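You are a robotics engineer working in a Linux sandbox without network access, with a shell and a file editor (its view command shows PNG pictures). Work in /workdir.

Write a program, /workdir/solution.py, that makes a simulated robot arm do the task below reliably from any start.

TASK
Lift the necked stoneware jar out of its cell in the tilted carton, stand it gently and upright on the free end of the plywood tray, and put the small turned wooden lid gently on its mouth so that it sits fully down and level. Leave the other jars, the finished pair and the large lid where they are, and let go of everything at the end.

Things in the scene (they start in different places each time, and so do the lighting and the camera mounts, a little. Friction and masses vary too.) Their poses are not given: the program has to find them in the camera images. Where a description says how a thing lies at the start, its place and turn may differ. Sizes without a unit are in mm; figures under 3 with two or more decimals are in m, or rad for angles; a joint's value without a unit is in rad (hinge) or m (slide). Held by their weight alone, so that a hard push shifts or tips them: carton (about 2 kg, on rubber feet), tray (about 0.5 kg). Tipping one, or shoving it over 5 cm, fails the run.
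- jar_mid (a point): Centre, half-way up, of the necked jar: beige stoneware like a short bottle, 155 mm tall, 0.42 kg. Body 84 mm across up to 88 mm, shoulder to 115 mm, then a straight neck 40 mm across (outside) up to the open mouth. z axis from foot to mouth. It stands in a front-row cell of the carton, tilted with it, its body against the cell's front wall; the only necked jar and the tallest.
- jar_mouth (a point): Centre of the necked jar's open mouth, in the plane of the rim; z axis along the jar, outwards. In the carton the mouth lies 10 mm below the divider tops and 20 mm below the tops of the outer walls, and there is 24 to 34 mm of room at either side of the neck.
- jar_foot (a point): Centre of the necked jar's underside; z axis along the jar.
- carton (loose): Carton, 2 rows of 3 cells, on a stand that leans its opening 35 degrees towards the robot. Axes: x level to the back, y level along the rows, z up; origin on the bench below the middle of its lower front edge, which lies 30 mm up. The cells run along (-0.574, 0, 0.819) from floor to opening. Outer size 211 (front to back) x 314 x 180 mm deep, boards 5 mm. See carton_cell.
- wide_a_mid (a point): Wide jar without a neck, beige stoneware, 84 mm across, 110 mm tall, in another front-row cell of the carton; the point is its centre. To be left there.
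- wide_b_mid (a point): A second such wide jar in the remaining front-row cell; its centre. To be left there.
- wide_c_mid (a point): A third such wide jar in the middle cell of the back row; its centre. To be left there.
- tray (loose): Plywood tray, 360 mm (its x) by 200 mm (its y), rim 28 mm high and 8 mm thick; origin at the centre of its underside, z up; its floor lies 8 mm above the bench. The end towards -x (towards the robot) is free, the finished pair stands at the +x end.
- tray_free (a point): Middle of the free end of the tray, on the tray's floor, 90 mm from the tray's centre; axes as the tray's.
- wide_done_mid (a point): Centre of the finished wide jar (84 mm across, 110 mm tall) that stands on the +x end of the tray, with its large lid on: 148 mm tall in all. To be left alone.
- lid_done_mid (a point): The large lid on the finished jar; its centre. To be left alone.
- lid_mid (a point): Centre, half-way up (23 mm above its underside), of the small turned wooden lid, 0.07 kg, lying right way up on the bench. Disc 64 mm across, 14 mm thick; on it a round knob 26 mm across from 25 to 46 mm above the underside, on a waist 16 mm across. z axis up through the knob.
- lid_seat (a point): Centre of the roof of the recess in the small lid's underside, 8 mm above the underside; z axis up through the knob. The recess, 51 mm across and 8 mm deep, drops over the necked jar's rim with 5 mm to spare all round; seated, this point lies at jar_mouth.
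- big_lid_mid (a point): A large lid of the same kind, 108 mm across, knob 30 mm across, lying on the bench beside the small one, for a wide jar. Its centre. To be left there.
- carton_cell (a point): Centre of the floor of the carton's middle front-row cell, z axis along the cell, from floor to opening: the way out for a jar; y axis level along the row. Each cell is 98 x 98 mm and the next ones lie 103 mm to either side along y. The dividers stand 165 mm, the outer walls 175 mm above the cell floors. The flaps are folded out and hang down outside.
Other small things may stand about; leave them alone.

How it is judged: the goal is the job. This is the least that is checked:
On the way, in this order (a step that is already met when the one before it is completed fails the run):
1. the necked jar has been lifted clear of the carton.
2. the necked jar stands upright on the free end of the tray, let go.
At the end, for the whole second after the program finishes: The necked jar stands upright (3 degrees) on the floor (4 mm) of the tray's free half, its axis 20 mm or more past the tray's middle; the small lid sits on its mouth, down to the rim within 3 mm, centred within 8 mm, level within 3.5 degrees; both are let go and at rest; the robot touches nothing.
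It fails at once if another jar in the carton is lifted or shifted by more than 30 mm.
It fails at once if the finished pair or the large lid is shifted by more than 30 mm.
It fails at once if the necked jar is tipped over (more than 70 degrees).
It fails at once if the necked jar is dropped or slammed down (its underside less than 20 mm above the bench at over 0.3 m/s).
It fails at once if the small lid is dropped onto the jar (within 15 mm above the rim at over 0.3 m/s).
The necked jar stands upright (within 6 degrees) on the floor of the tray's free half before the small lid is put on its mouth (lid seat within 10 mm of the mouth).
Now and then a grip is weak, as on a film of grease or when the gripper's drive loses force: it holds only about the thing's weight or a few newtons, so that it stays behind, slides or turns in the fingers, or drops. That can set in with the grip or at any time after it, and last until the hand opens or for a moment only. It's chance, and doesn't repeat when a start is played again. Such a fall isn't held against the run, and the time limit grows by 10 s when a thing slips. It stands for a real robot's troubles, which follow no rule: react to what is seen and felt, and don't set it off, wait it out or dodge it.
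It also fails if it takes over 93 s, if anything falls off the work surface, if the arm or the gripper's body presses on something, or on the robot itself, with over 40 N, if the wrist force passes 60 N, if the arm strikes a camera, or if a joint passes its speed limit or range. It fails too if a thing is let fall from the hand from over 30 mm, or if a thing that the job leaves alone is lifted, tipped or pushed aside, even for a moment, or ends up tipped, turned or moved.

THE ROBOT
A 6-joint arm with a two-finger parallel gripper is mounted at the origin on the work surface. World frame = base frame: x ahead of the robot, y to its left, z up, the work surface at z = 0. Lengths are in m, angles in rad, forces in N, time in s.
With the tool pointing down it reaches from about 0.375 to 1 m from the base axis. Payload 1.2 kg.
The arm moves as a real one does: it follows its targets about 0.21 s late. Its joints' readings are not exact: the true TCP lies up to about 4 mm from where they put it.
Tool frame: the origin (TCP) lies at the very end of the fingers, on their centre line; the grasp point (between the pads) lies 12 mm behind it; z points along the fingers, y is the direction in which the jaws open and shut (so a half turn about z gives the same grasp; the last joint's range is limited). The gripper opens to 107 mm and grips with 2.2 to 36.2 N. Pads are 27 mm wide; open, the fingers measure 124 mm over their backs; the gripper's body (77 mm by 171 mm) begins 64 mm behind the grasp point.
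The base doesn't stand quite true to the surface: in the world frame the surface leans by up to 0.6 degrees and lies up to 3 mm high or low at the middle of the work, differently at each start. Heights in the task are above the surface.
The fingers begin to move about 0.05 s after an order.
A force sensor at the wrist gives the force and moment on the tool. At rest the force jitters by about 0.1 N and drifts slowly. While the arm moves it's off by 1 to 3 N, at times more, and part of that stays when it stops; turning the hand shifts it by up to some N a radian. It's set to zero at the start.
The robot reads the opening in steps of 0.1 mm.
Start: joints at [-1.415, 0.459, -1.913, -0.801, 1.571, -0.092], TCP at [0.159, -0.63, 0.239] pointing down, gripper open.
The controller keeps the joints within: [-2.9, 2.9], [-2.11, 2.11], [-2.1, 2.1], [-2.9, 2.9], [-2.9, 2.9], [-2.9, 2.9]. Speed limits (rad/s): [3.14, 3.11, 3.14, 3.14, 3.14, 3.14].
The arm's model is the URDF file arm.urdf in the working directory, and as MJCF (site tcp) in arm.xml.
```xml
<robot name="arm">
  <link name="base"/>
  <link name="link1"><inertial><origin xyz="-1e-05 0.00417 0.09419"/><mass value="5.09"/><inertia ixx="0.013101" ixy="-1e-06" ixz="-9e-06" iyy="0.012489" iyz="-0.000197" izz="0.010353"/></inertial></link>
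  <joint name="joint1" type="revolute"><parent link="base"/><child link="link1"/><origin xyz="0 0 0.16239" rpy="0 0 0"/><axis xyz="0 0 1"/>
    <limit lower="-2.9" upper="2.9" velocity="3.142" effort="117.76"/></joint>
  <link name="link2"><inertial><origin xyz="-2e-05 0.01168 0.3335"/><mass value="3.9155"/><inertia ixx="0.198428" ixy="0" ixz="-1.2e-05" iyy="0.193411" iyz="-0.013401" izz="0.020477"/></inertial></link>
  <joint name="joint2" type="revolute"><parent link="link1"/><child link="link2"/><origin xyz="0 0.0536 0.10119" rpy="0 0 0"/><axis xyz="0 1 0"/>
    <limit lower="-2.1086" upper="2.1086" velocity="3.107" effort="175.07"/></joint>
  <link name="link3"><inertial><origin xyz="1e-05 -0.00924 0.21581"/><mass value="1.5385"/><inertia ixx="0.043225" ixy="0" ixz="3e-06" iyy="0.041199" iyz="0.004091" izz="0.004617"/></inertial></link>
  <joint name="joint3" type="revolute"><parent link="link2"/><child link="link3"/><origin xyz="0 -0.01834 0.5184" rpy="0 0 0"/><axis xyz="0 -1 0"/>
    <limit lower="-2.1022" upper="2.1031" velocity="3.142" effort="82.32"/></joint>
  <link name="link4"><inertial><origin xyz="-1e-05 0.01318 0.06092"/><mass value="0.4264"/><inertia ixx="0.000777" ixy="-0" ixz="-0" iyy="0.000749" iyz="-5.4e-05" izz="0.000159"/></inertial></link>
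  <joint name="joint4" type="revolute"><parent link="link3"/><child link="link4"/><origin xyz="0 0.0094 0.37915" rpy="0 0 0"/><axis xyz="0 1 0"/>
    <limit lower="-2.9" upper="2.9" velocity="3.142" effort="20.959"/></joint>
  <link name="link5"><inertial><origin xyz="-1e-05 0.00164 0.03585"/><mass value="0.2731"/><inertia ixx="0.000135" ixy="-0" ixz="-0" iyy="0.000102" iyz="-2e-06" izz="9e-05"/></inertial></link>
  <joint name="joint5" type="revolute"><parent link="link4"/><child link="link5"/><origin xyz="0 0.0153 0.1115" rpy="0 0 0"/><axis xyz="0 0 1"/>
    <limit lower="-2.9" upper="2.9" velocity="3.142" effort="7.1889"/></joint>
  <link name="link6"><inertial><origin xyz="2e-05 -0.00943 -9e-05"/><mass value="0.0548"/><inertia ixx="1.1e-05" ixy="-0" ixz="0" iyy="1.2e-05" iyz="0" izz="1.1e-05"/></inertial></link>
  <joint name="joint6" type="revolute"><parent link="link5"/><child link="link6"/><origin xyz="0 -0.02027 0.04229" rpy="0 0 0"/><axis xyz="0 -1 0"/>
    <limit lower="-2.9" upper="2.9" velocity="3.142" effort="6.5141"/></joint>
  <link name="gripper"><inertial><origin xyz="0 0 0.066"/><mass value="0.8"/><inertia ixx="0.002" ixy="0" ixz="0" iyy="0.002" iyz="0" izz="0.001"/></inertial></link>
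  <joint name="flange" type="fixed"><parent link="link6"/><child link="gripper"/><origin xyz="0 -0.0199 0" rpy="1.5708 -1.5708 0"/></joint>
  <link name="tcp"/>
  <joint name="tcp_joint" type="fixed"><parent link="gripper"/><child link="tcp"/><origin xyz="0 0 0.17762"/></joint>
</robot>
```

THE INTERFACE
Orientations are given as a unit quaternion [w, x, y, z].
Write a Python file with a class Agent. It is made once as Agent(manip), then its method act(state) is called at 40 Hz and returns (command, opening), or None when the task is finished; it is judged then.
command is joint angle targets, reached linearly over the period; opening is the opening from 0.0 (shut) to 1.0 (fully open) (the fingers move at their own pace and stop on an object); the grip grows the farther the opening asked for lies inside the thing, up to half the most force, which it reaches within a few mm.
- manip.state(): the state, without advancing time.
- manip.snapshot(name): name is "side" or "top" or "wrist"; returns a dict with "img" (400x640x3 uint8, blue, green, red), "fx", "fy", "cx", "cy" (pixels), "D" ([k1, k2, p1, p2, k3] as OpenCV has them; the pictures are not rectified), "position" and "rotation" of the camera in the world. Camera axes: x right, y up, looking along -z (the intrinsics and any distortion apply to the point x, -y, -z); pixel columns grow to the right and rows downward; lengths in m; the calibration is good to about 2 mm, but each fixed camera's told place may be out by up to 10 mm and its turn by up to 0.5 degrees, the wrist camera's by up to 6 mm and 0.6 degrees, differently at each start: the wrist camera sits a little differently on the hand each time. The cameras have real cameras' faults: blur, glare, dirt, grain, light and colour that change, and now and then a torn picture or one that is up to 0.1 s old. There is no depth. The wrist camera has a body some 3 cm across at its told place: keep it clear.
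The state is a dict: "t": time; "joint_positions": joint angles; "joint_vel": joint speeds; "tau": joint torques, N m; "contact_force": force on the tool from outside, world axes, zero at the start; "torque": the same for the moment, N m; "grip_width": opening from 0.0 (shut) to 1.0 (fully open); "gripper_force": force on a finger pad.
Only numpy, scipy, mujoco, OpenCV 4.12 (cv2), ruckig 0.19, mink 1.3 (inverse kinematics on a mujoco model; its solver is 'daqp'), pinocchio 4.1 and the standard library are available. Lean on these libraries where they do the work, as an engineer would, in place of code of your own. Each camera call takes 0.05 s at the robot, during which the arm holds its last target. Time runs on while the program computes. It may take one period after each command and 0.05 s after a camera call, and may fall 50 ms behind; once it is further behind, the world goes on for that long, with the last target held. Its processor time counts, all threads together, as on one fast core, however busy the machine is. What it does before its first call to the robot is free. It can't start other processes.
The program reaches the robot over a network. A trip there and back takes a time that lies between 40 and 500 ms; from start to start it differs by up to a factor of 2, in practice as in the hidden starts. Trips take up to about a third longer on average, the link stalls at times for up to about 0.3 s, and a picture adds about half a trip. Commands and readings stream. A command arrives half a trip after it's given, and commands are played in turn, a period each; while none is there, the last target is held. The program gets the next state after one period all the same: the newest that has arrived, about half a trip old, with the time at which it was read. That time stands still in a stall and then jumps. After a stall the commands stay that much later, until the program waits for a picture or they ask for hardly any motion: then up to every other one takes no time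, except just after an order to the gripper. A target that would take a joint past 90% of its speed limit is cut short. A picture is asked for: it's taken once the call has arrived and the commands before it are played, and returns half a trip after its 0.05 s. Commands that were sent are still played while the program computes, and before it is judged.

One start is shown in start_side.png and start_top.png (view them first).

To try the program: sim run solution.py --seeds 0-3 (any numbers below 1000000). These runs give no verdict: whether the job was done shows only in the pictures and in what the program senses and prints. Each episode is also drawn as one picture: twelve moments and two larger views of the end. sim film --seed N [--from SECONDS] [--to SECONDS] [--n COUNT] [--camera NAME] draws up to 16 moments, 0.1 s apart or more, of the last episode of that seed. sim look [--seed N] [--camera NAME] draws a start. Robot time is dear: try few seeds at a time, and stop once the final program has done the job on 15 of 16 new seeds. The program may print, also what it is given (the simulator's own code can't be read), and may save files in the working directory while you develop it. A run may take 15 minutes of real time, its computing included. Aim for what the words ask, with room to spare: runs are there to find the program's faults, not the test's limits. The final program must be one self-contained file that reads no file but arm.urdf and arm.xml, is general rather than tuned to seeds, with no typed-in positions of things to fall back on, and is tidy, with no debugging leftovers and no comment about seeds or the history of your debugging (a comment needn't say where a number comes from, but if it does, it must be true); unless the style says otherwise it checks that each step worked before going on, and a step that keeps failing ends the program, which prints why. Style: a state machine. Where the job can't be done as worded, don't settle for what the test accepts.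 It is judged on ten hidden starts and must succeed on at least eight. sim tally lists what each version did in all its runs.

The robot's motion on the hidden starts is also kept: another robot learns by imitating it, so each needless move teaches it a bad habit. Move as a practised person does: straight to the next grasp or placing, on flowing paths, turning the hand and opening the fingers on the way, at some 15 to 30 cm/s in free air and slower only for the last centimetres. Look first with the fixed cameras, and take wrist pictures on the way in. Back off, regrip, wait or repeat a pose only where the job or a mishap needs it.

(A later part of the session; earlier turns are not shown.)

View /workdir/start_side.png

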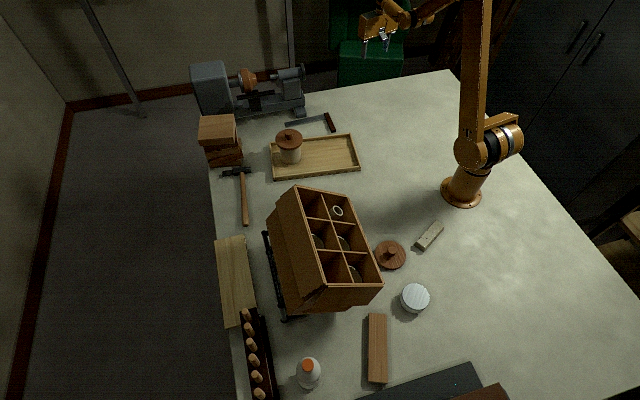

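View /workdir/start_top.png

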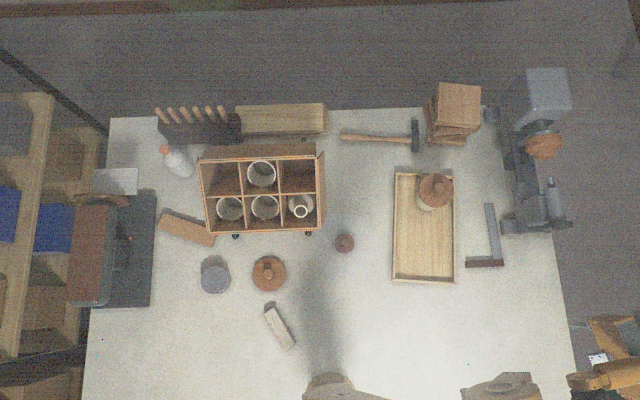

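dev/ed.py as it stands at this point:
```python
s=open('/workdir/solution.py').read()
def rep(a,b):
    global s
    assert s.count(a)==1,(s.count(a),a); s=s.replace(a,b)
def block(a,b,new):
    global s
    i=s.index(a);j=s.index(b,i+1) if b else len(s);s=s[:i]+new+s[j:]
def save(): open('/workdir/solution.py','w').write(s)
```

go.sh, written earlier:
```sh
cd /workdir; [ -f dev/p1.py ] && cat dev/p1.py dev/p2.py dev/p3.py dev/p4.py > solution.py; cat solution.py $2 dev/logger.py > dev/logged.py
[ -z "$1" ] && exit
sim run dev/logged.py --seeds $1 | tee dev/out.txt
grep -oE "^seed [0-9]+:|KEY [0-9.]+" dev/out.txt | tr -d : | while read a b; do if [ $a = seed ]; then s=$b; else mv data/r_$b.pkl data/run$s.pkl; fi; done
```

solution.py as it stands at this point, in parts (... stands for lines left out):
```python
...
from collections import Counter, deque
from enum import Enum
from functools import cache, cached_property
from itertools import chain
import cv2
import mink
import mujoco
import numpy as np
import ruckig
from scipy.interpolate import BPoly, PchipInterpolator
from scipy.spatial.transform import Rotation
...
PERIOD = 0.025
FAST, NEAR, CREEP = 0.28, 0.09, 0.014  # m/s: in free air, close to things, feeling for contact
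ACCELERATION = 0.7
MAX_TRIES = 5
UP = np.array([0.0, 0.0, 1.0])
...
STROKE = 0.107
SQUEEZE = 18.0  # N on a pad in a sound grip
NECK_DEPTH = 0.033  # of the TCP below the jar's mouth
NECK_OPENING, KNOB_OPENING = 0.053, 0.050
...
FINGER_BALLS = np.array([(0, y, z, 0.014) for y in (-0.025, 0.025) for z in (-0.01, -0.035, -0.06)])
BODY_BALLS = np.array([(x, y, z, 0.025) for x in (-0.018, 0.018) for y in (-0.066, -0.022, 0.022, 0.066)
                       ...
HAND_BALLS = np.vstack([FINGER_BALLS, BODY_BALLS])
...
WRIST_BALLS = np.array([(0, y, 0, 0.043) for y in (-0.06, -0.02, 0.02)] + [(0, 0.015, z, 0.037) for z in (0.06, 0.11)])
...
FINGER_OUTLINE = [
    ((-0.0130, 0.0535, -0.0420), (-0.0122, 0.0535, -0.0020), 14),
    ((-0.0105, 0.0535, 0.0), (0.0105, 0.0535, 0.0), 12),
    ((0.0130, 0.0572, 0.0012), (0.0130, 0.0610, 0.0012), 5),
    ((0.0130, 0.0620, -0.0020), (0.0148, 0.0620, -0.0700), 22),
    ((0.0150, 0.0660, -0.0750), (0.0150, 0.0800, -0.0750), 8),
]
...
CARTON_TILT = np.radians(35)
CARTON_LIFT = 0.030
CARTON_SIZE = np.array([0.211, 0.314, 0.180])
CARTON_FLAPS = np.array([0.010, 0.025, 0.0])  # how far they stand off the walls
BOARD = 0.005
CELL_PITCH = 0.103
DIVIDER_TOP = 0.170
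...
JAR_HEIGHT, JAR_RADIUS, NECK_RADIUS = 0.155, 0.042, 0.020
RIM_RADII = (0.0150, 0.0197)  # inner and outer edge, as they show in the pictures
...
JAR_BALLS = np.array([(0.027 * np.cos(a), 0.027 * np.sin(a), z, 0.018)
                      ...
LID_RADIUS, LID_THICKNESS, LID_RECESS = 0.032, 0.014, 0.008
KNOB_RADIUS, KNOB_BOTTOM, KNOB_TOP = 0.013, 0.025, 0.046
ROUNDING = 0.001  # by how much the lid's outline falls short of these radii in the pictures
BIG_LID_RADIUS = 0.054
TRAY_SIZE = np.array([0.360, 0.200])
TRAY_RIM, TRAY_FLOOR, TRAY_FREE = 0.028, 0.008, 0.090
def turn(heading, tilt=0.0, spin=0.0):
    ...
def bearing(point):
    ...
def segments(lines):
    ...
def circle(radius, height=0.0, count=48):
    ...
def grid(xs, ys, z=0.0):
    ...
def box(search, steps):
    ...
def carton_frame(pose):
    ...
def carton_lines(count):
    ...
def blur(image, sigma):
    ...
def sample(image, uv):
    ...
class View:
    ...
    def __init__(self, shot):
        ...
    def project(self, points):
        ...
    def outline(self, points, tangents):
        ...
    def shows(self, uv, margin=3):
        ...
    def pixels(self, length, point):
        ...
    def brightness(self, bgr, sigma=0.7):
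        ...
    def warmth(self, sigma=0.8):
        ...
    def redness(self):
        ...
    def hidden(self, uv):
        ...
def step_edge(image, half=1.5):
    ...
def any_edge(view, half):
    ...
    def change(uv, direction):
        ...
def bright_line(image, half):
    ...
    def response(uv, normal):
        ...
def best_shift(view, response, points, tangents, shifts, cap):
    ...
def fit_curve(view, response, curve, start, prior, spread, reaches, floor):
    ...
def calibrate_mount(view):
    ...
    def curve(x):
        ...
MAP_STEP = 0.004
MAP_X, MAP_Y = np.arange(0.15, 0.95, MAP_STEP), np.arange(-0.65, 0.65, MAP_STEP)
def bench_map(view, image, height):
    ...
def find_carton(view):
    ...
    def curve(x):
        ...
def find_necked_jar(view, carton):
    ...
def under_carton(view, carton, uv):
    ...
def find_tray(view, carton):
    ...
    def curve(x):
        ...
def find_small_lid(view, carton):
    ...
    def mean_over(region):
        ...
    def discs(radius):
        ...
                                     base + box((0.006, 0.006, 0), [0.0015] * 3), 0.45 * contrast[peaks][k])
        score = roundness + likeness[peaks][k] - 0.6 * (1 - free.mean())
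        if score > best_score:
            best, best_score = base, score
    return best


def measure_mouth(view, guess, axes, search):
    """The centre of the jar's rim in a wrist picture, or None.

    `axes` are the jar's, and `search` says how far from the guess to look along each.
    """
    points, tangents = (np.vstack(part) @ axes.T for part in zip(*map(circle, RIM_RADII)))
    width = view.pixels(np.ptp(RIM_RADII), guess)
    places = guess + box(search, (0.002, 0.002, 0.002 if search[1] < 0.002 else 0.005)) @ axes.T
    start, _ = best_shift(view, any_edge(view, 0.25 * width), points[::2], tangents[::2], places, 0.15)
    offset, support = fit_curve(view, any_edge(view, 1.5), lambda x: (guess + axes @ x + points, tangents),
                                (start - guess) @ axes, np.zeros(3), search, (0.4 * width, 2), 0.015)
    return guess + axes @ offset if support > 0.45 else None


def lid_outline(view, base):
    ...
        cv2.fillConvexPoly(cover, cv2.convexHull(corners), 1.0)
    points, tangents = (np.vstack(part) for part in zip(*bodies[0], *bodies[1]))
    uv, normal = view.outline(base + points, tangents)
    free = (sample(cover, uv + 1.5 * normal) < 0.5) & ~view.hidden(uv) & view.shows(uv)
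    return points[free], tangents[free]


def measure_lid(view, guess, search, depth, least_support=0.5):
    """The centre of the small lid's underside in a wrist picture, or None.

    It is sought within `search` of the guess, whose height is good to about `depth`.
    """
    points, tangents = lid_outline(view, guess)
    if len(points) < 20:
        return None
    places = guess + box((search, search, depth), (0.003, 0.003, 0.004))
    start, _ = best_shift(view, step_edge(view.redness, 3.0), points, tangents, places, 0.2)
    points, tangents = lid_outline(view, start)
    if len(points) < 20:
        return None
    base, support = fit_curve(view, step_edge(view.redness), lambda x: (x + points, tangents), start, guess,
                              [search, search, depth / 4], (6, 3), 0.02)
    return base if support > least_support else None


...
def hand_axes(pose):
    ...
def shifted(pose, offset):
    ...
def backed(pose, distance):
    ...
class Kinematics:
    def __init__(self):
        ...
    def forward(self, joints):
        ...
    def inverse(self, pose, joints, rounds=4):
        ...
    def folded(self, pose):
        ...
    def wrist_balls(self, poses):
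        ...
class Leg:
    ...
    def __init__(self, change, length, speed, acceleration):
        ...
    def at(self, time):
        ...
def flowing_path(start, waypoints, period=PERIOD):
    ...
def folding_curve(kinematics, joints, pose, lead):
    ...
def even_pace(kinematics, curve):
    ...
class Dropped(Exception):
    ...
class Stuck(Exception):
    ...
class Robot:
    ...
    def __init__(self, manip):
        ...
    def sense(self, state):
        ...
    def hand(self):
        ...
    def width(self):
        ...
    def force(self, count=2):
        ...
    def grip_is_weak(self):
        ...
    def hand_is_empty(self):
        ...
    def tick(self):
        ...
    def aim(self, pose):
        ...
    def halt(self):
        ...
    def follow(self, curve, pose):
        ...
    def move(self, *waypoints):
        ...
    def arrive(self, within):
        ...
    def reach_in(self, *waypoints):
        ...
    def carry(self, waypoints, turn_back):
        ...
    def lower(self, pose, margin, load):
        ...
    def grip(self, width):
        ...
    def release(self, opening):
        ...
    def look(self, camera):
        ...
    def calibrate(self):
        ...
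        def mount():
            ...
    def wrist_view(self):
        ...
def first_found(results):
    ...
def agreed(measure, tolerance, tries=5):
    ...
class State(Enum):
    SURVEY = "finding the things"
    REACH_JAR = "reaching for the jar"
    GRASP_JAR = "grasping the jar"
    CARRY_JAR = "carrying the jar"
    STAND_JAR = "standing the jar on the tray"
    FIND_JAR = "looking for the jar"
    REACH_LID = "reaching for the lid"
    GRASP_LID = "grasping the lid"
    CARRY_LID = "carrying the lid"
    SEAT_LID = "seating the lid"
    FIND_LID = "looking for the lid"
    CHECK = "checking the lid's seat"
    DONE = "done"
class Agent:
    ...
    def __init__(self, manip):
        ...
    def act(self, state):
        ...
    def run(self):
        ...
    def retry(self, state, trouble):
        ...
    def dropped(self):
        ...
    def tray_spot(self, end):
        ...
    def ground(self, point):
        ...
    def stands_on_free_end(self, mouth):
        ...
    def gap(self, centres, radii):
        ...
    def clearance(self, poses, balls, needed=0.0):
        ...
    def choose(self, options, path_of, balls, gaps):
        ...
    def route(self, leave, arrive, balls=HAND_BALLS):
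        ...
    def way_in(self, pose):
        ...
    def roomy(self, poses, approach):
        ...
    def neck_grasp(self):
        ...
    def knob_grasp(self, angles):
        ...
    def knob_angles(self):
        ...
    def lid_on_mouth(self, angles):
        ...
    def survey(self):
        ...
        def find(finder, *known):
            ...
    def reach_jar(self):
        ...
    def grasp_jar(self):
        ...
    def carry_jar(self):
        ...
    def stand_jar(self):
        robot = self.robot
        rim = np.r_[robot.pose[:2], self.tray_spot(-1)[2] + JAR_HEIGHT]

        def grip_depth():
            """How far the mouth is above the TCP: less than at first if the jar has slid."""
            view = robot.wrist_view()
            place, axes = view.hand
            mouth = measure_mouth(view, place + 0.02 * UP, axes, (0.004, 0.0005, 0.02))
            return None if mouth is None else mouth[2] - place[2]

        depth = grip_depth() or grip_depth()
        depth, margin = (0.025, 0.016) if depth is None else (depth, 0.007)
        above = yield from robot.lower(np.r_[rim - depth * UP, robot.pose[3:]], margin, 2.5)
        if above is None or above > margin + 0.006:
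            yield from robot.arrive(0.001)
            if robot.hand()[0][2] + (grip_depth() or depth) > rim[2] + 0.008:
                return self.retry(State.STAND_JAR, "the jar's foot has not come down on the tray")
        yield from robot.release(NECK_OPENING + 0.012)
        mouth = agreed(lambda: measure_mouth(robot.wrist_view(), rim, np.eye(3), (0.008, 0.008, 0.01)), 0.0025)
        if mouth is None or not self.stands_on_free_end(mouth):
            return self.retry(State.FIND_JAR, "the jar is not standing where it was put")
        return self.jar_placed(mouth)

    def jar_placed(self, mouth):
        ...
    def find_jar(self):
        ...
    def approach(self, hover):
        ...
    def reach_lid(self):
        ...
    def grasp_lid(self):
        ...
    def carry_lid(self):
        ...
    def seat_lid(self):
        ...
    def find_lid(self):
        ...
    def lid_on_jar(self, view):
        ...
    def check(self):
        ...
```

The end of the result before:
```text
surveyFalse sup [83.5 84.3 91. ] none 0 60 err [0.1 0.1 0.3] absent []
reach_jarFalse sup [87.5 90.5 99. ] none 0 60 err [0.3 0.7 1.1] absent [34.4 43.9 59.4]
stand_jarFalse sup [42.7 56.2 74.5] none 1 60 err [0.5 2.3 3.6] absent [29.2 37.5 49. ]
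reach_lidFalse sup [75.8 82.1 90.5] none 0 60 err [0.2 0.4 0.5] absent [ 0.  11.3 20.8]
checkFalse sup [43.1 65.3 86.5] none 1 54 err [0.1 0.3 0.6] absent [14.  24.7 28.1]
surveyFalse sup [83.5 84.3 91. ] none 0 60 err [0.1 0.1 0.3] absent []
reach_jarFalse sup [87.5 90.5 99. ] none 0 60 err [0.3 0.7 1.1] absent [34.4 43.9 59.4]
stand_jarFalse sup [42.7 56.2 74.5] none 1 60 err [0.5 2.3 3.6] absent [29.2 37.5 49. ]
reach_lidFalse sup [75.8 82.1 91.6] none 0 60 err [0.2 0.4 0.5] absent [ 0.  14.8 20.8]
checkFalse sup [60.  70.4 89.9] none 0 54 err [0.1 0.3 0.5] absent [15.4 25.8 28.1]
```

```bash
cd /workdir; cat > dev/e9.py <<'E'
from ed import *
rep("def measure_mouth(view, guess, axes, search):","def measure_mouth(view, guess, axes, search, least_support=0.62):")
rep("if support > 0.45 else","if support > least_support else")
rep("least_support=0.5)","least_support=0.45)")
rep("(0.004, 0.0005, 0.02))","(0.004, 0.0005, 0.02), least_support=0.5)")
rep("mouth = agreed(lambda: measure_mouth(robot.wrist_view(), rim, np.eye(3), (0.008, 0.008, 0.01)), 0.0025)",
"mouth = agreed(lambda: measure_mouth(robot.wrist_view(), rim, np.eye(3), (0.008, 0.008, 0.01),\n                                             least_support=0.5), 0.0025)")
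save()
E
python3 dev/e9.py; cat >> dev/inject.py <<'E'
_PLAN['0.32335']=None
_cl=_A.carry_lid;_ts=_A.carry_jar
def _key(s): return '%.5f'%s.M.pics[0][1]['position'][0]
def _carry(s):
    if _key(s)=='0.32335' and not hasattr(s,'_d'): s._d=1;s.lid_in_hand=s.lid_in_hand+[0,.010,0];print('INJECT askew')
    return _cl(s)
def _cj(s):
    if _key(s)=='0.32335' and not hasattr(s,'_e'):
        s._e=1;s.tray[0][:2]+=[-.045,.19];print('INJECT jar on bench');s.tray[0][0]-=.03
        r=yield from _ts(s);s.tray[0][:2]-=[-.075,.19];yield from s.robot.arrive(.001);s.robot.opening=.05
        for i in range(20): yield from s.robot.tick()
    return (yield from _ts(s))
_A.carry_lid=_carry;_A.carry_jar=_cj
E
bash dev/go.sh 5,10,14 dev/inject.py
```

```text
seed 5: stopped at 0.00 s: the program stopped with an error, or used up its computing time (0.0 s)
  peaks (forces smoothed over 0.04 s; joint_speed as a share of its limit): {'wrist_N': 0.0, 'joint_speed': 0.0}
  printed:
    Traceback (most recent call last):
      File "/workdir/dev/logged.py", line 1145, in <module>
        _cl=_A.carry_lid;_ts=_A.carry_jar
            ^^
    NameError: name '_A' is not defined. Did you mean: '_B'?
seed 10: stopped at 0.00 s: the program stopped with an error, or used up its computing time (0.0 s)
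  peaks (forces smoothed over 0.04 s; joint_speed as a share of its limit): {'wrist_N': 0.0, 'joint_speed': 0.0}
  printed:
    Traceback (most recent call last):
      File "/workdir/dev/logged.py", line 1145, in <module>
        _cl=_A.carry_lid;_ts=_A.carry_jar
            ^^
    NameError: name '_A' is not defined. Did you mean: '_B'?
seed 14: stopped at 0.00 s: the program stopped with an error, or used up its computing time (0.0 s)
  peaks (forces smoothed over 0.04 s; joint_speed as a share of its limit): {'wrist_N': 0.0, 'joint_speed': 0.0}
  printed:
    Traceback (most recent call last):
      File "/workdir/dev/logged.py", line 1145, in <module>
        _cl=_A.carry_lid;_ts=_A.carry_jar
            ^^
    NameError: name '_A' is not defined. Did you mean: '_B'?
3 run
```

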